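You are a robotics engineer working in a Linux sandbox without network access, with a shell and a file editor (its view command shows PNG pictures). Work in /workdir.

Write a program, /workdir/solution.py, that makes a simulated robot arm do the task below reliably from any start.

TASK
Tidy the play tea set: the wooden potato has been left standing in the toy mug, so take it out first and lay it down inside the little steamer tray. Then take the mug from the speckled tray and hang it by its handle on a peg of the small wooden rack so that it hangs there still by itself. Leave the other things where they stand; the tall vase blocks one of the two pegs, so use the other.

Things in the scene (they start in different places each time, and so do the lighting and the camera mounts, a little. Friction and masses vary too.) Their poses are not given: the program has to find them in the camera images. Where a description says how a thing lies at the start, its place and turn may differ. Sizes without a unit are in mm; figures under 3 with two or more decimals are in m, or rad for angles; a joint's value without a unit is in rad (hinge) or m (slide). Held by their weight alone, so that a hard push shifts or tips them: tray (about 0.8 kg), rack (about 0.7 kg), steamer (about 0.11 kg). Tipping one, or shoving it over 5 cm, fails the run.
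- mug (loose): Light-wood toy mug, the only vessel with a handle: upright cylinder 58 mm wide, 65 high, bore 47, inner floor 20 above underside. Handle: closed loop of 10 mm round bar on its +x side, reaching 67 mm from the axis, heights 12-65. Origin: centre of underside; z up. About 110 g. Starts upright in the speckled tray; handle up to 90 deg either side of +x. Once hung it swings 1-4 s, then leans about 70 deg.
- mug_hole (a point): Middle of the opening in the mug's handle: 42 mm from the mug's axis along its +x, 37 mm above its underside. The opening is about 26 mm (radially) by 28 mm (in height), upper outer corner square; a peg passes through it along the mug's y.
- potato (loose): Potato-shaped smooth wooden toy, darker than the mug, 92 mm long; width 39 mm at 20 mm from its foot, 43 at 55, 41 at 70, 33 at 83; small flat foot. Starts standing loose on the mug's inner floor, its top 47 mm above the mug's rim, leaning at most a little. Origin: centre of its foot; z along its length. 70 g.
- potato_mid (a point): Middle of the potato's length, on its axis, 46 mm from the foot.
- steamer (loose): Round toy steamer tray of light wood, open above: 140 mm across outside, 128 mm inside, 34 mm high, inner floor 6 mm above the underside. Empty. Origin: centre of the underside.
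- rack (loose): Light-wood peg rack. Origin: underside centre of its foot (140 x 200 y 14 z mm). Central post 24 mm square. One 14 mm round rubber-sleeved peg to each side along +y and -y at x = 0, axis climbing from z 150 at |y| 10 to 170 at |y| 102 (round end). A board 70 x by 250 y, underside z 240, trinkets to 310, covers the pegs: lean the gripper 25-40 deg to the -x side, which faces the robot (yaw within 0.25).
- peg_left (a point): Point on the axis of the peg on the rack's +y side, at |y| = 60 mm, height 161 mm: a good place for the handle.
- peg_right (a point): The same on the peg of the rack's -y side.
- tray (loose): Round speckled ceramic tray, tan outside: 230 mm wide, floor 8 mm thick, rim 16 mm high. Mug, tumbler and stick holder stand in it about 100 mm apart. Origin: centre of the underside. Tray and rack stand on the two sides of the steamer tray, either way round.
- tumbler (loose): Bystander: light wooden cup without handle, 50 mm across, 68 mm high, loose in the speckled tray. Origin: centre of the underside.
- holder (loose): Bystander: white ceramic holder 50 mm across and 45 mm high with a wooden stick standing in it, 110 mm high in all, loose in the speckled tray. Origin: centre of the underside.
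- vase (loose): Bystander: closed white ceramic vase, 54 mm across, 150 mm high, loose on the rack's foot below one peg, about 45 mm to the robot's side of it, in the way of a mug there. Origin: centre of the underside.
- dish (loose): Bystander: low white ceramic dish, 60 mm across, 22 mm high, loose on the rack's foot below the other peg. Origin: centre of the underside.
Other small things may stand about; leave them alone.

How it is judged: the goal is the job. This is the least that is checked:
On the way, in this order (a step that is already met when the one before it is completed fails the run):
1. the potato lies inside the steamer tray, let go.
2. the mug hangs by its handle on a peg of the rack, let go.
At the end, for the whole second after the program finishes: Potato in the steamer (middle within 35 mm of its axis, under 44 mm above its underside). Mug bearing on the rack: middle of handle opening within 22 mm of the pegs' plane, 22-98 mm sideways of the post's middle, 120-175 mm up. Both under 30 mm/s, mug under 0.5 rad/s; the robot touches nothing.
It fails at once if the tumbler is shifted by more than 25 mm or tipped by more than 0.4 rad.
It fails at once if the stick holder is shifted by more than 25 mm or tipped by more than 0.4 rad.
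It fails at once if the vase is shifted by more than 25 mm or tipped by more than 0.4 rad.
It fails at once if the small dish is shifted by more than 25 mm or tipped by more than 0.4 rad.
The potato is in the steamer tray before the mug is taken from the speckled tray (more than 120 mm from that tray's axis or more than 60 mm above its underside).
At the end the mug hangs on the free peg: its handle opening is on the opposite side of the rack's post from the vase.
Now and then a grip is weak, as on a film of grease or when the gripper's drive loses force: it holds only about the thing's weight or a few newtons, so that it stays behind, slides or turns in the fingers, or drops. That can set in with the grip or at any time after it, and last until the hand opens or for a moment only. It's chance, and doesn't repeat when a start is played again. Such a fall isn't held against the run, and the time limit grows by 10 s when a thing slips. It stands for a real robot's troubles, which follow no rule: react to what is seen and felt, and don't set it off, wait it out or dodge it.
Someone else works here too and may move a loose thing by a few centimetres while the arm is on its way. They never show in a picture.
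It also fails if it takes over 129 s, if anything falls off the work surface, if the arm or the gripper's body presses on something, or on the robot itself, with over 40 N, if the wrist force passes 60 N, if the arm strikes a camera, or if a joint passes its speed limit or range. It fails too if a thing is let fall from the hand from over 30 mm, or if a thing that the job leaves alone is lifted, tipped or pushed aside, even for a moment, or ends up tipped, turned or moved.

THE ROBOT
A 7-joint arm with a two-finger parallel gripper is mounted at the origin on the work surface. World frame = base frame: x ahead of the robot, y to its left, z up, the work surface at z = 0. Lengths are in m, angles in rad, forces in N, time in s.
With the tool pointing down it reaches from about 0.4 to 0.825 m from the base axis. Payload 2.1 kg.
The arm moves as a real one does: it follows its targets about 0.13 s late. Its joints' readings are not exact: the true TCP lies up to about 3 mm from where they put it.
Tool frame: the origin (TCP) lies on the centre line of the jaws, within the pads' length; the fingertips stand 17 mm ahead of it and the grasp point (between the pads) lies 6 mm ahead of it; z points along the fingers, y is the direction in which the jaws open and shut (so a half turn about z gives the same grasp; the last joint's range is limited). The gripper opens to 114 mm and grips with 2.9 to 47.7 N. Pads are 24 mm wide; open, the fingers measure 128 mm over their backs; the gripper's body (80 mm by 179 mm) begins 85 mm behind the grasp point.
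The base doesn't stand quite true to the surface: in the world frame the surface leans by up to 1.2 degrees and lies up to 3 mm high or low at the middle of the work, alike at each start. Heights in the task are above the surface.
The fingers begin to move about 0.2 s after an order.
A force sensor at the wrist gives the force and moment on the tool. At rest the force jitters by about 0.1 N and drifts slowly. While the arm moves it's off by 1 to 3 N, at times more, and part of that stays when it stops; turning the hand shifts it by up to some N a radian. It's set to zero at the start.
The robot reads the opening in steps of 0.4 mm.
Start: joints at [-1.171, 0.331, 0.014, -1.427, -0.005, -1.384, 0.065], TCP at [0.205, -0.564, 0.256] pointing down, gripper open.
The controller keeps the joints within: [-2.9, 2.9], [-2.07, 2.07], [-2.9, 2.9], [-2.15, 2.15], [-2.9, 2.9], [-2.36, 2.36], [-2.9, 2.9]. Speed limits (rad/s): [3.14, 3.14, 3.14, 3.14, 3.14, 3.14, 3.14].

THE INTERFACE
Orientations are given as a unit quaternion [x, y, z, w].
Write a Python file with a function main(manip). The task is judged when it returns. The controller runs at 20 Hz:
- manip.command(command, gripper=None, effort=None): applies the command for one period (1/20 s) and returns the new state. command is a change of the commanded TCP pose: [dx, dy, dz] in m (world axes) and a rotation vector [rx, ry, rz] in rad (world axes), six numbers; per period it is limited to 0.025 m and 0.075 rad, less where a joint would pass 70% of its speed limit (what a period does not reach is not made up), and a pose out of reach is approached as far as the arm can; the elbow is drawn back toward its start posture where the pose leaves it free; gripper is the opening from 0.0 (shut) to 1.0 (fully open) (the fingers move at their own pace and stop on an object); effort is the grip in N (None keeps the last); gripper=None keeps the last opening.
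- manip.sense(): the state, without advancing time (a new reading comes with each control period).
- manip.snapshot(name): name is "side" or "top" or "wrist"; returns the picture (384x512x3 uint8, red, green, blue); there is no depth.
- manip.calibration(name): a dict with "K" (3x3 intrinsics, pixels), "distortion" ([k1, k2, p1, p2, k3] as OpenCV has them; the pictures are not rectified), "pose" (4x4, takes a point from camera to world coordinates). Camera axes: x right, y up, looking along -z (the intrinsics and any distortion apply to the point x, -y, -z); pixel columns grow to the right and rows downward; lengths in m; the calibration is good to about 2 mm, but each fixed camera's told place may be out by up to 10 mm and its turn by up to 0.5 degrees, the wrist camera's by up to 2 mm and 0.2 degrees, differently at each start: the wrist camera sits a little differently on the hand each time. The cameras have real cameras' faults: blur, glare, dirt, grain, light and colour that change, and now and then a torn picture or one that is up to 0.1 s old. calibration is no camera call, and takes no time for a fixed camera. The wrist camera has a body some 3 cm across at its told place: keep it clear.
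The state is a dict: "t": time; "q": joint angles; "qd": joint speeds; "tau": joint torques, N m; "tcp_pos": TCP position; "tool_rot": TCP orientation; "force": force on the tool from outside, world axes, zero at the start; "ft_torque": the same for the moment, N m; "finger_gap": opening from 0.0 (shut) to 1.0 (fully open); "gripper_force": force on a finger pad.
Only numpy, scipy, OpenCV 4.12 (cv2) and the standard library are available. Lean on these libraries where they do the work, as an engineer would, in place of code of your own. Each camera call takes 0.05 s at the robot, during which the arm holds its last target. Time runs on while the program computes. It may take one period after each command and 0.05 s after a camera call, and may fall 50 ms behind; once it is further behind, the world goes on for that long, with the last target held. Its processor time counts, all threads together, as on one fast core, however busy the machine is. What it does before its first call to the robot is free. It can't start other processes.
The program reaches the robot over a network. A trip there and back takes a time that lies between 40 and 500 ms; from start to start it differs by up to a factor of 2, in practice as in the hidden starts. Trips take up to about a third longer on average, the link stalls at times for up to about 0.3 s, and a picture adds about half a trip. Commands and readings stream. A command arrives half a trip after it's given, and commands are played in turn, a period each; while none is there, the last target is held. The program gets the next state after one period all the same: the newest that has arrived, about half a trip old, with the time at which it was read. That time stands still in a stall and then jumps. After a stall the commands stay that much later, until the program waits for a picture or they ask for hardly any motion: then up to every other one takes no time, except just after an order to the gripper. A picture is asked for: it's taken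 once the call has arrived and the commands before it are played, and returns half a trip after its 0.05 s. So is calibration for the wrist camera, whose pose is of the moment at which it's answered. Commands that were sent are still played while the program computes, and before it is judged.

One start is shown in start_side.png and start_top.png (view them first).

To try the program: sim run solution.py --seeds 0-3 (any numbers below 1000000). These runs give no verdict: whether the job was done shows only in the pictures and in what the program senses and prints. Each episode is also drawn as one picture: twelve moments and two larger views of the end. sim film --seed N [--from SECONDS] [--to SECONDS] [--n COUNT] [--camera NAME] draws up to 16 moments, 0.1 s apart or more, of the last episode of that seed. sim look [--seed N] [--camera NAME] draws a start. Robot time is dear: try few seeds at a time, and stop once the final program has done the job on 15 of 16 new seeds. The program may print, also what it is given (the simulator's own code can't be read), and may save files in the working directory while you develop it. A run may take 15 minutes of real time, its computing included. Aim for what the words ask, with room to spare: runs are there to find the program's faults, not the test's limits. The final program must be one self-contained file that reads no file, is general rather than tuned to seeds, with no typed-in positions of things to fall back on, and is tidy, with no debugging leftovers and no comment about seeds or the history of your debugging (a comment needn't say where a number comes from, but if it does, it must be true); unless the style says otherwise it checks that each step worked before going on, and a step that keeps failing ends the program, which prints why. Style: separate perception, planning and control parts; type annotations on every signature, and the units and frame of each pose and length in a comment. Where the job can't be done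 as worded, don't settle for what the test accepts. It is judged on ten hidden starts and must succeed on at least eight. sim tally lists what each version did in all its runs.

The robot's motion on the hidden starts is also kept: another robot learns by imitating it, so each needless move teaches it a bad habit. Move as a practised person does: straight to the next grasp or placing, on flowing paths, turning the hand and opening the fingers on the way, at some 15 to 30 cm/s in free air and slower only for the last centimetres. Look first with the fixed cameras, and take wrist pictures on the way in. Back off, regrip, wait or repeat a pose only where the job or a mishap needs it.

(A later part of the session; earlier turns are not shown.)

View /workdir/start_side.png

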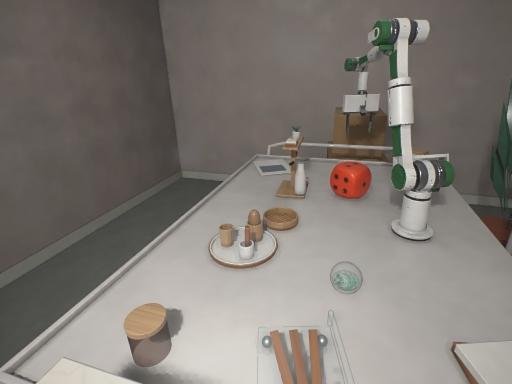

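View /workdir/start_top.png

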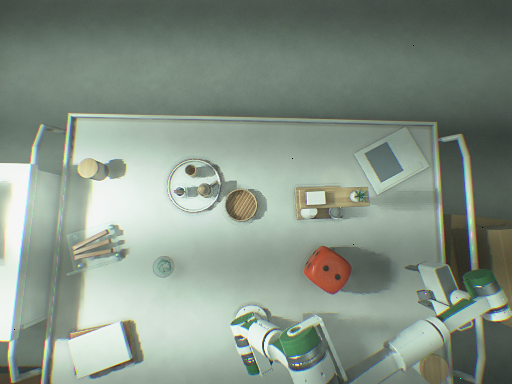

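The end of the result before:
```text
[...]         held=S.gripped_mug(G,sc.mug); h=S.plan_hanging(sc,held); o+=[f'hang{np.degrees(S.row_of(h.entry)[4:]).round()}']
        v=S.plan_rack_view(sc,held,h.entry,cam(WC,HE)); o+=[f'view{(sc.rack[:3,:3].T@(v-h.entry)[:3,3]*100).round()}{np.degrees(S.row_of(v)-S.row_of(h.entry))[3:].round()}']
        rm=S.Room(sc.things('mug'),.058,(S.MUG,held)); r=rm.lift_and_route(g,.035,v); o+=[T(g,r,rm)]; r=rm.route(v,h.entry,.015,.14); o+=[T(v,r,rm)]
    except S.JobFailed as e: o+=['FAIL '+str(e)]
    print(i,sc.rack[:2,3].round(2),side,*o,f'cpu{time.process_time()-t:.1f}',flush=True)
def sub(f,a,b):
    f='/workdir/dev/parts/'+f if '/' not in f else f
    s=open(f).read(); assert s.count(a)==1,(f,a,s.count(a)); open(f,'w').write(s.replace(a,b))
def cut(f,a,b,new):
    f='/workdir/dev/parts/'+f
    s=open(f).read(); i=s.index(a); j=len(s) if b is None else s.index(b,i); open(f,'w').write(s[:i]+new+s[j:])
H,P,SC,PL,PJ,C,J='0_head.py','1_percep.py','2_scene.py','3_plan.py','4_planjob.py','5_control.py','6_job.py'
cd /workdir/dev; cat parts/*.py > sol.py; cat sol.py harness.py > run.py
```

```bash
cd /workdir/dev; sed -n 1,65p parts/4_planjob.py; cat parts/2_scene.py
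```

```bash
cd /workdir/dev; cat parts/5_control.py; cat harness.py; cat util.py
```

```text


POTATO_OPENING, MUG_OPENING = 0.072, 0.082  # m between the pads on the way in
POTATO_GRIP_POINT = np.array([0.0, 0.0, 0.070])  # potato frame: on the part above the mug's rim
MUG_GRIP_POINT = np.array([-0.005, 0.0, 0.049])  # mug frame: keeps the hand off the rack's board
STAND_OFF = 0.085                      # m back along the fingers, where the wrist picture is taken
LAY_GAP, LAY_STAND_OFF = 0.002, 0.075  # m: left under the potato; height of the picture before
SET_GAP = 0.007                        # m left under a mug that is put down after a slip
PEG_ENTRY, PEG_SEAT = 0.133, 0.062     # m from the post: the handle before the peg's tip, and hung
TIGHT = 0.005                          # m: clearance wanted from what is being worked on


def degrees(*angles: float) -> Array:
    """Angles given in degrees, in rad."""
    return np.radians(angles)


def yaws_round(point: Array, reach: float = 2.0) -> Array:
    """Hand yaws (rad) to either side of the direction from the robot's base to a world point."""
    return np.arctan2(point[1], point[0]) + np.arange(-reach, reach + 0.01, 0.2)


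@dataclass
class Grasp:
    """A way to take hold of a thing."""
    hand: Array     # world pose at which the fingers shut
    opening: float  # m between the pads on the way in
    width: float    # m between them once shut

    @property
    def stand_off(self) -> Array:
        """World pose of the hand for the last picture on the way in."""
        return raised(self.hand, 0, STAND_OFF)


def gripped_mug(grasp: Grasp, mug: Array) -> Array:
    """Pose in the tool frame of the mug once the jaws have centred it and squared it up."""
    held = inverse(grasp.hand) @ mug
    axis = unit(held[:3, 2] * [1, 0, 1])
    across = unit(held[:3, 0] - (held[:3, 0] @ axis) * axis)
    held[:3, :3] = np.column_stack([across, np.cross(axis, across), axis])
    held[1, 3] = 0.0
    return held


def gripped_potato(grasp: Grasp, potato: Array) -> Array:
    """Pose in the tool frame of the potato once the jaws have centred it and squared it up."""
    held = inverse(grasp.hand) @ potato
    middle = apply(held, POTATO_MID) * [1, 0, 1]
    if grasp.width == POTATO_LENGTH:
        axis, across = np.sign(held[1, 2]) * Y, X
    else:
        axis = unit(held[:3, 2] * [1, 0, 1])
        across = np.cross(-Y, axis)
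    held[:3, :3] = np.column_stack([across, np.cross(axis, across), axis])
    return putting(held, POTATO_MID, middle)


def lay_opening(held: Array) -> float:
    """An opening (m) that frees the held potato and fits inside the steamer's rim."""
    return POTATO_LENGTH + 0.007 if abs(held[1, 2]) > 0.7 else POTATO_WIDTH + 0.013


def lay_pose(scene: Scene, held: Array, lean: float) -> tuple[Array, float]:
    """Hand pose, at zero yaw, that has the held potato just above the steamer's floor, and its tilt (rad) then."""


WORK_CENTRE, WORK_REACH = (0.58, 0.0), (0.28, 0.55)  # world x, y (m): the part of the table in reach
# How things lie on their sides, relative to a level place; a mug rolls until its handle props it.
LYING_POTATO = shift(0, 0, POTATO_WIDTH / 2) @ turn(np.pi / 2 * Y) @ shift(*-POTATO_MID)
LYING_MUGS = [shift(0, 0, MUG_WIDTH / 2) @ turn(np.pi / 2 * Y) @ turn(roll * Z) @ shift(0, 0, -MUG_HEIGHT / 2)
              for roll in (-1.18, 1.18)]


@dataclass
class Scene:
    """Where the things are believed to be (world poses)."""
    tray: Array
    steamer: Array
    rack: Array
    mug: Array
    potato: Array
    tumbler: Array
    holder: Array
    clutter: list[Placed]
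    side_evidence: float  # for the free peg being on the rack's +y side; negative for its -y side

    @property
    def free_side(self) -> int:
        """Side of the rack (+1 or -1 along its y) whose peg the vase leaves free."""
        return 1 if self.side_evidence > 0 else -1

    def things(self, *without: str) -> list[Placed]:
        """The things as shapes in the world, but for those named."""
        named = {"tray": [(TRAY, self.tray)], "steamer": [(STEAMER, self.steamer)],
                 "rack": [(RACK_BULK, self.rack), *ornaments(self.rack, self.free_side)],
                 "pegs": [(PEGS, self.rack)], "mug": [(MUG, self.mug)], "potato": [(POTATO, self.potato)],
                 "tumbler": [(TUMBLER, self.tumbler)], "holder": [(HOLDER_BULK, self.holder)],
                 "clutter": self.clutter}
        return [thing for name, things in named.items() if name not in without for thing in things]

    def correct(self, tray: Array) -> None:
        """Take the top camera's error out of every pose, given the tray's true pose."""
        error = shift(*(tray - self.tray)[:3, 3])
        for name in ("tray", "steamer", "rack", "mug", "potato", "tumbler", "holder"):
            setattr(self, name, error @ getattr(self, name))

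    def floor(self, points: Array) -> Array:
        """World z (m) of whatever a thing would rest on below world points (n, 3)."""
        def within(pose: Array, radius: float) -> Array:
            return np.linalg.norm(points[:, :2] - pose[:2, 3], axis=1) < radius

        on_foot = np.all(np.abs(apply(inverse(self.rack), points)[:, :2]) < [0.07, 0.10], axis=1)
        return surface_height(points[:, 0], points[:, 1]) + np.select(
            [within(self.tray, 0.11), within(self.steamer, 0.064), on_foot],
            [TRAY_FLOOR, STEAMER_FLOOR, RACK_FOOT])

    def places_round(self, centre: Array, radius: float, step: float) -> Array:
        """Offsets (world, m) from a point to the resting places round it."""
        offsets = grid(radius, radius, step)
        offsets[:, 2] = self.floor(centre + offsets) - centre[2]
        return offsets

    def move_mug(self, mug: Array) -> None:
        """Take a new pose for the mug. If that is the tumbler's place, the two were mixed up."""
        if np.linalg.norm((mug - self.tumbler)[:3, 3]) < 0.035:
            self.tumbler = self.mug
        self.mug = mug

    def potato_in_mug(self) -> bool:
        """Whether the potato stands on the mug's floor."""
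        foot = apply(inverse(self.mug), self.potato[:3, 3])
        return bool(np.linalg.norm(foot - MUG_FLOOR * Z) < 0.02 and self.potato[2, 2] > 0.9)

    def mug_stands(self) -> bool:
        """Whether the mug is more upright than lying."""
        return bool(self.mug[2, 2] > 0.7)

    def potato_lies_in_steamer(self) -> bool:
        """Whether the potato is flat on the steamer's floor, with no end propped on the rim."""
        points = apply(inverse(self.steamer) @ self.potato, POTATO.points)
        return bool(np.linalg.norm(points[:, :2], axis=1).max() < 0.068 and points[:, 2].max() < 0.062)


def ornaments(rack: Array, free_side: int) -> list[Placed]:
    """The vase and the dish, by their offsets (m, rack's frame) on the foot of a rack at this pose."""
    return [(VASE, rack @ shift(-0.042, -0.061 * free_side, RACK_FOOT)),
            (DISH, rack @ shift(-0.042, 0.056 * free_side, RACK_FOOT))]


def on_wood(view: View, point: Array, offsets: Array) -> Array:
    """Those offsets (world, m) that put a world point on wood colour in the picture."""
    pixels = view.camera.project(point + offsets)
    return offsets[view.contains(pixels) & (view.wood[view.index(pixels)] > 0.2)]


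def is_close(view: View, pose: Array) -> bool:
    """Whether a picture was taken from near a pose, as by the wrist camera."""
    return bool(np.linalg.norm((view.camera.pose - pose)[:3, 3]) < 0.6)


def slack_for(view: View, near: Array) -> int:
    """Pixels by which a coarse search may miss an edge near a pose."""
    return 3 if is_close(view, near) else 1


def open_places(view: View, scene: Scene, near: Array, radius: float, *without: str) -> Array:
    """Offsets (world, m) from `near` to resting places within `radius` (m) that look like wood,
    are not hidden by the rack, and are not taken by any thing but those named."""
    pixel = np.linalg.norm((view.camera.pose - near)[:3, 3]) / view.camera.matrix[0, 0]  # m
    places = scene.places_round(near[:3, 3], radius, max(slack_for(view, near) * pixel, 0.002))
    places = on_wood(view, apply(near, 0.03 * Z), places)
    for shape, pose in scene.things("tray", *without):
        places = places[shape.distance(apply(inverse(pose), apply(near, 0.017 * Z) + places)) > 0.015]
    return places[in_sight(apply(near, 0.03 * Z) + places, view.camera.pose[:3, 3], [(RACK_BULK, scene.rack)])]


def turns_of(pose: Array, angles: Iterable[float]) -> list[Array]:
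    """A pose turned about its own z by each of some angles (rad)."""
    return [pose @ turn(angle * Z) for angle in angles]


def ornament_scores(view: View, rack: Array, free_side: int, slack: int, others: Sequence[Placed]) -> list[float]:
    """How well a picture shows the vase and the dish, if the peg on that side is the free one."""
    return [float(likeness(view, shape, pose, grid(0.006, 0.006, 0.002), slack, [(RACK, rack), *others]).max())
            for shape, pose in ornaments(rack, free_side)]


def vase_evidence(view: View, rack: Array) -> float:
    """How much better a fixed camera's picture fits a free peg on the rack's +y side than on its -y side."""
    return sum(ornament_scores(view, rack, 1, 0, [])) - sum(ornament_scores(view, rack, -1, 0, []))


def vase_blocks(view: View, scene: Scene, others: Sequence[Placed]) -> bool:
    """Whether a wrist picture shows the vase, not the dish, under the peg that is taken to be free."""
    dish = ornament_scores(view, scene.rack, scene.free_side, 2, others)[1]
    vase = ornament_scores(view, scene.rack, -scene.free_side, 2, others)[0]
    return vase > max(dish + 0.1, SURE)


def find_clutter(top: View) -> list[Placed]:
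    """Large, strongly coloured things on the table, each taken to be as high as it is wide."""
    clutter = []
    for contour in cv2.findContours(top.colourful.astype(np.uint8), cv2.RETR_EXTERNAL, cv2.CHAIN_APPROX_NONE)[0]:
        if cv2.contourArea(contour) > 300:
            points = top.camera.at_height(contour[:, 0], 0.08)[:, :2].astype(np.float32)
            (x, y), sides, angle = cv2.minAreaRect(points)
            if x > 0.15 and abs(y) < 0.7:  # the robot's own colours show outside these limits
                a, b = np.array(sides) / 2
                clutter.append((box((-a, -b, 0), (a, b, min(sides)), False, 0.02),
                                standing(x, y, yaw=np.radians(angle))))
    return clutter


def find_bare_places(top: View) -> Array:
    """World points (n, 3; m) of the table round which the top picture shows nothing for a hand's breadth."""
    centre = standing(*WORK_CENTRE)
    places = centre[:3, 3] + grid(*WORK_REACH, 0.03)
    ring = np.vstack([grid(0.06, 0.06, 0.005) + height * Z for height in (0.0, 0.04)])
    pixels = top.camera.project(places[:, None] + ring)
    marked = np.maximum(top.edge_maps(0).max(axis=0), top.wood) > 0.3
    return places[np.mean(marked[top.index(pixels)] | ~top.contains(pixels), axis=1) < 0.02]


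def survey_steamer(top: View) -> Sighting:
    """Find the steamer anywhere in the top picture."""
    centre = standing(*WORK_CENTRE)
    places = on_wood(top, centre[:3, 3], grid(*WORK_REACH, 0.006))
    return best_fit(top, STEAMER, search(top, STEAMER, [centre], places, 1), ROUND_SPREAD, capture=2)


def survey_tray_things(top: View, tray: Array) -> dict[str, Sighting]:
    """Mug, tumbler and holder in the top picture. The first two look alike, so they go as a pair."""
    floor, places = tray @ shift(0, 0, TRAY_FLOOR), grid(0.085, 0.085, 0.003)

    def beside(shape: Shape, *taken: Sighting) -> Sighting:
        apart = [np.linalg.norm(floor[:3, 3] + places - other.pose[:3, 3], axis=1) for other in taken]
        free = places[np.all(np.abs(np.array(apart) - 0.1) < 0.03, axis=0)]
        return best_fit(top, shape, search(top, shape, [floor], free, 0), ROUND_SPREAD, capture=1.5)

    pairs, left = [], on_wood(top, apply(floor, 0.1 * Z), places)
    for _ in range(2):
        starts = search(top, FULL_MUG, turns_of(floor, np.arange(-1.8, 1.81, 0.18)), left, 0, keep=2)
        mug = best_fit(top, FULL_MUG, starts, TURNED_SPREAD, capture=1.5)
        pairs.append((mug, beside(TUMBLER, mug)))
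        left = left[np.linalg.norm(floor[:3, 3] + left - mug.pose[:3, 3], axis=1) > 0.05]
    mug, tumbler = max(pairs, key=lambda pair: pair[0].score + pair[1].score)
    return {"mug": mug, "tumbler": tumbler, "holder": beside(HOLDER, mug, tumbler)}


def survey(top: View) -> tuple[Scene, float]:
    """Find everything in the top picture; also returns the lowest score of the main things."""
    centre, places = standing(*WORK_CENTRE), grid(*WORK_REACH, 0.007)
    tray = best_fit(top, TRAY, search(top, TRAY, [centre], places, 1), ROUND_SPREAD, capture=2)
    steamer = survey_steamer(top)
    for other, room in ((tray, 0.2), (steamer, 0.14)):
        places = places[np.linalg.norm(centre[:3, 3] + places - other.pose[:3, 3], axis=1) > room]
    starts = search(top, RACK_FRAME, turns_of(centre, np.arange(-0.27, 0.28, 0.09)),
                    on_wood(top, apply(centre, 0.25 * Z), places), 1, keep=3)
    found = {"tray": tray, "steamer": steamer, "rack": best_fit(top, RACK, starts, TURNED_SPREAD, capture=2),
             **survey_tray_things(top, tray.pose)}
    scene = Scene(potato=found["mug"].pose @ shift(0, 0, MUG_FLOOR), clutter=find_clutter(top),
                  side_evidence=vase_evidence(top, found["rack"].pose),
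                  **{name: sighting.pose for name, sighting in found.items()})
    return scene, min(found[name].score for name in ("tray", "steamer", "rack", "mug"))


def side_vase_evidence(side: View, scene: Scene) -> float:
    """`vase_evidence` from the side camera, whose aim may be out by some centimetres at the rack."""
    across = grid(0.035, 0.035, 0.003)[:, :2] @ side.camera.pose[:3, :2].T
    return vase_evidence(side, search(side, RACK, [scene.rack], across, 0, tile=1.0)[0])


def find_round(view: View, shape: Shape, near: Array, radius: float, others: Sequence[Placed]) -> Sighting:
    """Find an upright round thing within `radius` (m) of a pose, in a wrist picture."""
    starts = search(view, shape, [near], grid(radius, radius, 0.003), 3, others, keep=1 + (radius > 0.02))
    return best_fit(view, shape, starts, ROUND_SPREAD, others, capture=4)


def find_mug(view: View, scene: Scene, body: Shape, centre: Array, radius: float,
             others: Sequence[Placed]) -> Sighting:
    """Find the upright mug within `radius` (m) of a world point: first its body, then its handle."""
    near = standing(*centre[:2], yaw=heading(scene.mug))
    places = open_places(view, scene, near, radius, "mug", "tumbler", "holder",
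                         *(["potato"] if body is FULL_MUG_BODY else []))
    sightings = []
    for start in search(view, body, [near], places, slack_for(view, near), others, keep=4):
        upright = fit(view, body, start, ROUND_SPREAD, others, capture=4).pose
        for angles in (np.arange(-0.2, 0.21, 0.1), np.arange(-np.pi, np.pi, 0.1)):
            hiding = [(body, upright), *others]
            turned = search(view, HANDLE, turns_of(upright, angles), HERE, 3, hiding)[0]
            whole = fit(view, body + HANDLE, turned, TURNED_SPREAD, others, capture=3)
            handle = likeness(view, HANDLE, whole.pose, HERE, 2, hiding)[0]
            sightings.append(Sighting(whole.pose, min(whole.score, handle + 0.1)))
            if sightings[-1].score > SURE:
                return sightings[-1]
    return best_of(sightings)


def find_potato_in_mug(view: View, mug: Array, others: Sequence[Placed]) -> Sighting:
    """The potato stands on the mug's floor, but may lean."""
    return fit(view, POTATO, mug @ shift(0, 0, MUG_FLOOR), (0.001, 0.001, 0.0005, 0.03, 0.03, 0),
               [(MUG, mug), *others], capture=4)


def find_lying(view: View, shape: Shape, rests: Sequence[Array], near: Array, places: Array,
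               yaws: Array, others: Sequence[Placed]) -> Sighting:
    """Find a thing that lies in one of its `rests`, at one of `yaws` (rad) and `places` (m) from `near`."""
    slack = slack_for(view, near)
    sightings = []
    for rest in rests:
        poses = [pose @ rest for pose in turns_of(near, yaws)]
        starts = search(view, shape, poses, places, slack, others, keep=4, tile=0.4)
        sightings.append(best_fit(view, shape, starts, (0.01, 0.01, 0.002, 0.05, 0.05, 0.2), others,
                                  capture=slack + 1, about=inverse(rest) @ shift(0, 0, 0.025)))
    return best_of(sightings)


def find_laid_potato(view: View, scene: Scene, others: Sequence[Placed]) -> Sighting:
    """Find the potato where it was just laid, or has rolled to."""
    near = standing(*apply(scene.potato, POTATO_MID)[:2])
    yaws = np.arctan2(scene.potato[1, 2], scene.potato[0, 2]) + np.array([-0.15, 0, 0.15])
    return find_lying(view, POTATO, [LYING_POTATO], near, open_places(view, scene, near, 0.02, "potato", "steamer"),
                      yaws, [(STEAMER, scene.steamer), *others])


def find_loose_potato(view: View, scene: Scene, centre: Array, radius: float, others: Sequence[Placed]) -> Sighting:
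    """Find the potato, lying or standing, within `radius` (m) of a world point."""
    near, hiding = standing(*centre[:2]), [(STEAMER, scene.steamer), *others]
    places = open_places(view, scene, near, radius, "potato", "steamer")
    shape = PLAIN_POTATO if is_close(view, near) else POTATO
    starts = search(view, shape, [near], places, slack_for(view, near), hiding)
    return best_of([find_lying(view, shape, [LYING_POTATO], near, places, np.arange(0, np.pi, np.pi / 12), hiding),
                    best_fit(view, shape, starts, ROUND_SPREAD, hiding, 4)])


def mug_apart(first: Array, second: Array) -> float:
    """How far (m) the ends of the mug's axis differ between two of its poses."""
    ends = np.outer([0, MUG_HEIGHT], Z)
    return float(np.linalg.norm(apply(first, ends) - apply(second, ends), axis=1).max())


def fit_mug_freely(view: View, starts: Iterable[Array], spread: Sequence[float], about: Array, rolls: Array,
                   others: Sequence[Placed]) -> Sighting:
    """Fit the mug's body from each start, then its handle at the likeliest of some `rolls` (rad)."""
    sightings, bodies = [], []
    for start in starts:
        body = fit(view, MUG_BODY, start, (*spread[:5], 0), others, 4, about).pose
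        if all(mug_apart(body, other) > 0.002 for other in bodies):
            bodies.append(body)
            rolled = search(view, HANDLE, turns_of(body, rolls), HERE, 5, [(MUG_BODY, body), *others])[0]
            sightings.append(fit(view, MUG, rolled, spread, others, 5, about))
    return best_of(sightings)


def find_propped_mug(view: View, upright: Array, others: Sequence[Placed]) -> Sighting:
    """Find the mug tilted against something, its rim about where it would show at an upright pose."""
    rim = shift(0, 0, MUG_HEIGHT)
    tilted = [upright @ rim @ turn(tilt * np.array([np.cos(way), np.sin(way), 0])) @ inverse(rim)
              for tilt in (0.25, 0.55) for way in np.arange(0, 2 * np.pi, np.pi / 4)]
    sight = unit((view.camera.pose - upright @ rim)[:3, 3])
    offsets = np.vstack([grid(0.015, 0.015, 0.002) + nearer * sight for nearer in np.arange(0, 0.041, 0.008)])
    return fit_mug_freely(view, search(view, MUG_BODY, tilted, offsets, 3, others, 5, 1.0),
                          (0.006, 0.006, 0.006, 0.15, 0.15, 0.15), rim, np.arange(-np.pi, np.pi, 0.15), others)


def find_loose_mug(view: View, scene: Scene, centre: Array, radius: float, others: Sequence[Placed]) -> Sighting:
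    """Find the empty mug within `radius` (m) of a world point: standing, propped up or lying."""
    near, others = standing(*centre[:2]), [(RACK_BULK, scene.rack), *others]
    close = is_close(view, near)
    if close and scene.mug[2, 2] < 0.99:  # it was last seen tilted or lying, and may be so still
        found = fit(view, MUG, scene.mug, (0.006, 0.006, 0.006, 0.1, 0.1, 0.1), others, 10, shift(0, 0, 0.04))
        if found.score > SURE + 0.05:
            return found
    found = find_mug(view, scene, MUG_BODY, centre, radius, others)
    if close and 0.15 < found.score < SURE:
        propped = find_propped_mug(view, found.pose, others)
        if propped.score > max(found.score + 0.1, SURE):
            return propped
    if found.score < SURE:
        lying = find_lying(view, MUG, LYING_MUGS, near, open_places(view, scene, near, radius, "mug"),
                           np.arange(0, 2 * np.pi, np.pi / 9), others)
        if lying.score > max(found.score, SURE if close else FAINT):
            return lying
    return found


# A held thing has its own y axis along the jaws. Between the pads it can turn about that axis,
# slide square to it, and roll about its own z (m and rad, own axes through the grasp point).
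FIRM_SPREAD, SLIPPED_SPREAD = (0.002, 0.002, 0.001, 0.01, 0.03, 0.05), (0.006, 0.002, 0.006, 0.01, 0.15, 0.15)


def slipped_poses(view: View, shape: Shape, hand: Array, held: Array, angles: Iterable[float],
                  others: Sequence[Placed]) -> list[Array]:
    """The likeliest world poses of a thing that has slid from `held` (tool frame) and turned by one of `angles`."""
    slides = grid(0.021, 0.021, 0.0015)[:, :2] @ hand[:3, [0, 2]].T
    turned = [hand @ shift(*GRASP_POINT) @ turn(angle * Y) @ shift(*-GRASP_POINT) @ held for angle in angles]
    return search(view, shape, turned, slides, 3, others, keep=5, tile=1.0)


def has_turned(first: Array, second: Array, angle: float = 0.25) -> bool:
    """Whether the z axes of two poses in the same frame differ by more than an `angle` (rad)."""
    return bool(first[:3, 2] @ second[:3, 2] < np.cos(angle))


def find_potato_in_hand(view: View, hand: Array, held: Array, others: Sequence[Placed]) -> Sighting:
    """Find the held potato, expected at `held` (tool frame). The steamer's wall behind it can pass
    for a potato, so a large turn is considered only if the expected pose hardly shows."""
    about = shift(*apply(inverse(held), GRASP_POINT))
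    firm = fit(view, POTATO, hand @ held, FIRM_SPREAD, others, 8, about)
    if firm.score > SURE:
        return firm
    most = 0.45 if firm.score > FAINT else 1.8
    starts = slipped_poses(view, PLAIN_POTATO, hand, held, np.arange(-most, most + 0.01, 0.15), others)
    slipped = best_fit(view, PLAIN_POTATO, starts, SLIPPED_SPREAD, others, 6, about)
    differs = has_turned(firm.pose, slipped.pose, 0.12) or firm.score < FAINT
    return slipped if differs and slipped.score > firm.score + 0.05 else firm


def find_mug_in_hand(view: View, hand: Array, held: Array, others: Sequence[Placed]) -> Sighting:
    """Find the held mug, expected at `held` (tool frame).

    Its lean shows only faintly, so the expected pose is believed only if a free fit agrees.
    """
    about = shift(*apply(inverse(held), GRASP_POINT))
    firm = fit(view, MUG, hand @ held, FIRM_SPREAD, others, 8, about)
    free = fit(view, MUG, firm.pose, SLIPPED_SPREAD, others, 8, about)
    if firm.score > SURE and max(mug_apart(hand @ held, firm.pose) / 2, mug_apart(firm.pose, free.pose)) < 0.002:
        return firm
    starts = slipped_poses(view, MUG_BODY, hand, held, np.arange(-1.2, 1.21, 0.12), others)
    slipped = fit_mug_freely(view, starts, SLIPPED_SPREAD, about, np.arange(-0.6, 0.61, 0.1), others)
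    return slipped if slipped.score > firm.score + 0.02 else firm


def find_rack(view: View, scene: Scene, others: Sequence[Placed]) -> Sighting:
    """Find the rack near where it was, in a wrist picture; the score also needs the pegs to show."""
    sightings = []
    for radius, angles in ((0.015, (0.0,)), (0.05, (-0.08, 0.0, 0.08))):
        starts = search(view, RACK, turns_of(scene.rack, angles), grid(radius, radius, 0.0025), 4, others, 2)
        whole = best_fit(view, RACK, starts, (0.01, 0.01, 0.001, 0.002, 0.002, 0.05), others)
        pegs = likeness(view, PEGS, whole.pose, HERE, 2, [(RACK_FRAME, whole.pose), *others])[0]
        sightings.append(Sighting(whole.pose, min(whole.score + 0.1, pegs)))
        if sightings[-1].score > SURE:
            break
    return best_of(sightings)


def find_hanging_mug(view: View, scene: Scene, others: Sequence[Placed]) -> Sighting:
    """Find the mug as it hangs on the free peg, by the upper outer corner of its handle."""
    corner = np.array([0.0495, 0.0, 0.048])  # mug frame: where the peg's axis then passes
    seat = scene.rack @ shift(*peg_point(scene.free_side, 0.065))
    poses = [seat @ turn(twist * Z) @ turn(-lean * Y) @ shift(*-corner)
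             for lean in np.radians([62, 74]) for twist in (-0.2, 0.0, 0.2)]
    along = np.array([peg_point(scene.free_side, reach) for reach in np.arange(0.035, 0.1, 0.002)])
    hiding = [(RACK, scene.rack), *others]
    starts = search(view, MUG, poses, apply(scene.rack, along) - seat[:3, 3], 4, hiding, keep=3, tile=1.0)
    return best_fit(view, MUG, starts, (0.002, 0.006, 0.002, 0.15, 0.15, 0.15), hiding, 6, shift(*corner))


def peg_through_handle(scene: Scene, mug: Array, reach: float = 0.098) -> bool:
    """Whether the free peg passes through the handle of a mug at this pose, within `reach` (m) of the post."""
    root, end = apply(inverse(mug) @ scene.rack, np.array([peg_point(scene.free_side, r) for r in (0.02, reach)]))
    if root[1] * end[1] >= 0:
        return False
    crossing = root + (end - root) * root[1] / (root[1] - end[1])
    return bool(np.abs(crossing - MUG_HOLE).max() < 0.016)


def image_shift(first: View, second: View, shape: Shape, pose: Array) -> float:
    """How far (pixels) a thing at `pose` moved between two pictures from the same place."""
    rows, columns = second.index(second.camera.project(apply(pose, shape.points)))
    patch = np.s_[rows.min():rows.max() + 1, columns.min():columns.max() + 1]
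    a, b = (cv2.normalize(view.shades[patch][..., 0], None, 0, 255, cv2.NORM_MINMAX, cv2.CV_8U)
            for view in (first, second))
    flow = cv2.calcOpticalFlowFarneback(a, b, None, 0.5, 3, 21, 3, 5, 1.1, 0)
    return float(np.median(np.linalg.norm(flow[rows - rows.min(), columns - columns.min()], axis=1)))
```

```text


# ======================================================================================
# Control: streaming poses to the arm, working the fingers, taking pictures
# ======================================================================================

State = dict[str, Any]
Guard = Callable[[State], bool]  # true when a move has to stop


def measured_pose(state: State) -> Array:
    """The hand's pose as the joints tell it."""
    return shift(*state["tcp_pos"]) @ turn(Rotation.from_quat(state["tool_rot"]).as_rotvec())


class Robot:
    """The arm, its gripper and the cameras."""

    def __init__(self, manip: Any) -> None:
        self.manip = manip
        self.calibration = {name: manip.calibration(name) for name in ("top", "side")}
        self.first_picture = self.look_from("top")
        asked = manip.sense()["t"]
        self.calibration["wrist"] = manip.calibration("wrist")
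        self.state: State = manip.sense()
        self.trip = float(np.clip(self.state["t"] - asked, 0.05, 0.3))  # s, there and back
        self.hand = forward(START_JOINTS)[0]  # the commanded world pose
        self.ordered_from = self.opening      # m between the pads at the last order
        self.mount = inverse(measured_pose(self.state)) @ self.calibration["wrist"]["pose"]  # tool frame

    @property
    def opening(self) -> float:
        """Distance between the pads (m)."""
        return float(self.state["finger_gap"]) * FULL_OPENING

    def step(self, hand: Array, opening: float | None = None, effort: float | None = None) -> None:
        """Command a hand pose for one period, and maybe an opening (m) and a grip (N)."""
        self.state = self.manip.command(twist(self.hand, hand),
                                        None if opening is None else opening / FULL_OPENING, effort)
        self.hand = hand

    def hold(self, seconds: float) -> None:
        """Keep commanding the present pose."""
        for _ in range(round(seconds / PERIOD)):
            self.step(self.hand)

    def move(self, legs: Sequence[Leg], opening: float | None = None, guard: Guard | None = None,
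             delay: float = 0.0) -> bool:
        """Follow the legs, ordering an `opening` (m) after `delay` (s). False if the guard stopped it."""
        for tick, hand in enumerate(paced(self.state["q"], self.hand, trajectory(self.hand, legs))):
            previous = self.hand
            self.step(hand, opening if tick == round(delay / PERIOD) else None)
            if guard is not None and guard(self.state):
                stride = row_of(hand) - row_of(previous)
                for easing in poses_of(row_of(hand) + np.outer([0.6, 0.9], stride)):
                    self.step(easing)
                return False
        return True

    def order_fingers(self, opening: float, effort: float | None = None) -> None:
        """Order an opening (m) and maybe a grip (N), without waiting for the fingers."""
        self.ordered_from = self.opening
        self.step(self.hand, opening, effort)

    def await_fingers(self) -> float:
        """Wait until the fingers have moved as ordered and stand still; returns their opening (m)."""
        readings = {}
        for _ in range(40):
            self.step(self.hand)
            readings[self.state["t"]] = self.opening
            recent = list(readings.values())[-2:]
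            if abs(self.opening - self.ordered_from) > 0.002 and len(recent) == 2 and np.ptp(recent) < 0.0005:
                break
        return self.opening

    def drops(self, width: float) -> Guard:
        """A guard that trips when the fingers close on less than the thing's `width` (m)."""
        return lambda state: state["finger_gap"] * FULL_OPENING < 0.65 * width

    def feels(self, direction: Array) -> Guard:
        """A guard that trips on a touch: a steady push on the hand, soonest along a world `direction`,
        or a change in the fingers' opening."""
        base, opening, readings = self.state["force"].copy(), self.opening, {}

        def guard(state: State) -> bool:
            readings[state["t"]] = state["force"] - base
            push = np.median([np.zeros(3)] * max(5 - len(readings), 0) + list(readings.values())[-5:], axis=0)
            return bool(push @ direction > 2.0 or np.linalg.norm(push) > 3.5 or abs(self.opening - opening) > 0.001)

        return guard

    def camera(self, name: str, pose: Array) -> Camera:
        """The named camera at a pose."""
        return Camera(self.calibration[name]["K"], self.calibration[name]["distortion"], pose)

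    def look_from(self, name: str) -> View:
        """A picture from a fixed camera."""
        return View(self.manip.snapshot(name), self.camera(name, self.calibration[name]["pose"]), False)

    def settle(self, seconds: float) -> None:
        """Let about this long pass at the arm between its last command and the next call.

        Each command also nudges the elbow, which makes the hand sway, so the waiting is done
        with a call that commands nothing and is answered after a trip there and back.
        """
        for _ in range(int(np.ceil(seconds / self.trip))):
            self.manip.calibration("wrist")

    def look(self, settle: float = 0.25) -> View:
        """A picture from the wrist camera, after `settle` (s) for the hand to come to rest."""
        if settle:
            self.settle(settle)
        picture = self.manip.snapshot("wrist")
        self.state = self.manip.sense()
        seen_from = measured_pose(self.state)
        # The controller drops what it can't reach in a period, so carry on from where the arm is.
        if settle and np.linalg.norm((seen_from - self.hand)[:3, 3]) > 0.006:
            self.hand = seen_from
        return View(picture, self.camera("wrist", seen_from @ self.mount), True)

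    def seen_from(self, view: View) -> Array:
        """The hand's pose when a wrist picture was taken."""
        return view.camera.pose @ inverse(self.mount)

# ---- development harness ----
import pickle as _pk, time as _tm, os as _os, traceback as _tb
_main=main; _LOG=dict(states=[],pics=[],calls=[]); _M=[None]
_FAULTS=eval(open('/workdir/dev/fault.txt').read())
class _Manip:
    def __init__(s,m): s.m=m; s.n=0; s.k=0
    def sense(s): return s.m.sense()
    def calibration(s,n):
        c=s.m.calibration(n); _LOG.setdefault('cal',{})[n]=c; return c
    def command(s,c,g=None,e=None):
        if g==0.0: s.n+=1; s.k=0; s.eff=e; s.w=None
        elif s.k or (s.n and np.abs(c).max()>3e-4 and s.m.sense()['gripper_force']>5): s.k+=1
        for n,k0,dur,kind in _FAULTS:
            if s.n==n and g is None:
                if s.k==k0: print('   FAULT',kind); g,e=(s.m.sense()['finger_gap']+0.05,None) if kind=='open' else (0.0,2.9)
                if s.k==k0+dur: g,e=0.0,s.eff
        st=s.m.command(c,g,e); _LOG['states'].append((st,np.array(c),g)); return st
    def snapshot(s,n):
        im=s.m.snapshot(n); _LOG['pics'].append((n,im,s.m.sense())); return im
_depth=[0]
def _wrap(name):
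    f=globals()[name]
    def g(*a,**k):
        t=_tm.process_time(); _depth[0]+=1
        try: r=f(*a,**k)
        finally: _depth[0]-=1
        dt=_tm.process_time()-t
        if _depth[0]==0:
            now=_LOG['states'][-1][0]['t'] if _LOG['states'] else 0
            if isinstance(r,Sighting):
                sh=[n for n,v in globals().items() if isinstance(v,Shape) and any(v is x for x in a)]
                _LOG['calls'].append((name,sh,len(_LOG['pics'])-1,r.pose,r.score))
                if 'in_hand' in name: r0=r; r=Sighting(inverse(a[1])@r.pose,r.score); name_apart=mug_apart(r.pose,a[2]); print(f'  {now:5.1f} {name[5:]} s={r.score:.2f} apart={name_apart*1000:.1f} z={np.round(r.pose[:3,2],2)} cpu={dt:.1f}'); return r0
                if sh not in (['TUMBLER'],['HOLDER']): print(f'  {now:5.1f} {name[5:]}{"".join(sh)} #{len(_LOG["pics"])-1} s={r.score:.2f} p={np.round(r.pose[:3,3]*1000).astype(int)} h={heading(r.pose):.2f}'+(f' z={np.round(r.pose[:3,2],2)}' if abs(r.pose[2,2])<.995 else '')+(f' cpu={dt:.1f}' if dt>.25 else ''))
            elif name=='survey':
                _LOG['scene']=dict(vars(r[0]),clutter=[]); print('  survey',round(r[1],2),'side',round(r[0].side_evidence,2),*[f'{n}={np.round(getattr(r[0],n)[:2,3]*1000)}/{heading(getattr(r[0],n)):.2f}' for n in ('steamer','mug','rack')],f'cpu={dt:.2f}')
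            elif isinstance(r,float): print(f'  {now:5.1f} {name} {r:.2f}')
            elif name=='plan_hanging': print('        hang',np.degrees(row_of(r.entry)[4:]).round(),f'cpu={dt:.2f}')
            elif name=='plan_lay': print('        lay',np.degrees(row_of(r)[3:]).round(),f'cpu={dt:.2f}')
            elif dt>0.15: print(f'  {now:5.1f} {name} cpu={dt:.2f}')
        return r
    globals()[name]=g
for _n in [n for n in list(globals()) if n.startswith(('find_','plan_')) and n!='find_clutter' or n in('survey','image_shift','vase_evidence','side_vase_evidence')]: _wrap(_n)
_look=Robot.look
def _lk(self,settle=0.25):
    h=self.hand; v=_look(self,settle); e=measured_pose(self.state)-h
    if settle and np.abs(e[:3,3]).max()>.002: print('        off',(e[:3,3]*1000).round(1))
    return v
Robot.look=_lk
_aw=Robot.await_fingers
def _af(self):
    g=_aw(self); print('        grip',round(g*1000,1),round(self.state['gripper_force'],1),'off',((measured_pose(self.state)-self.hand)[:3,3]*1000).round(1)); return g
Robot.await_fingers=_af
def main(manip):
    np.set_printoptions(precision=4,suppress=True,linewidth=170)
    try: _main(_Manip(manip))
    except Exception: _tb.print_exc(file=__import__('sys').stdout)
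    tag='%05d'%(int(abs(_LOG['cal']['top']['pose'][:3,3].sum())*1e7)%100000)
    print('log',tag); _pk.dump(_LOG,open(f'/workdir/dev/data/r_{tag}.pkl','wb'))
import sys,pickle,cv2,numpy as np,time
sys.path.insert(0,'/workdir/dev')
import sol as S
np.set_printoptions(precision=4,suppress=True,linewidth=170)
def cam(c,pose=None): return S.Camera(c['K'],c['distortion'],c['pose'] if pose is None else pose)
def draw(view,things,k=3,others=(),gain=True):
    im=view.picture[:,:,::-1]
    if gain: im=cv2.convertScaleAbs(im,alpha=max(1,170/np.median(im)))
    im=cv2.resize(im,None,fx=k,fy=k,interpolation=cv2.INTER_CUBIC)
    for i,(sh,p) in enumerate(things):
        e=S.outline(sh,p,view.camera,list(others),300)
        for u,v in view.camera.project(S.apply(p,e[:,:3])):
            if abs(u)<2000 and abs(v)<2000: cv2.circle(im,(int((u+.5)*k),int((v+.5)*k)),1,[(255,0,0),(0,160,0),(0,0,255),(255,0,255)][i%4],-1)
    return im
def tile(ims,n,path='/workdir/dev/a.png'):
    ims=list(ims)
    while len(ims)%n: ims.append(ims[0]*0)
    cv2.imwrite(path,np.vstack([np.hstack(ims[i:i+n]) for i in range(0,len(ims),n)]))
from scipy.spatial.transform import Rotation as R
def tcp(s):
    T=np.eye(4); T[:3,:3]=R.from_quat(s['tool_rot']).as_matrix(); T[:3,3]=s['tcp_pos']; return T
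_d=pickle.load(open('/workdir/dev/data/p0_0.pkl','rb')); HE=np.linalg.inv(tcp(_d['s']))@_d['wrist'][0]['pose']; WC=_d['wrist'][0]
def wview(im,s): return S.View(im,cam(WC,tcp(s)@HE),True)

_Scene=S.Scene
def _mk(**d):
    if 'free_side' in d: d['side_evidence']=d.pop('free_side')
    return _Scene(**d)
S.Scene=_mk
```

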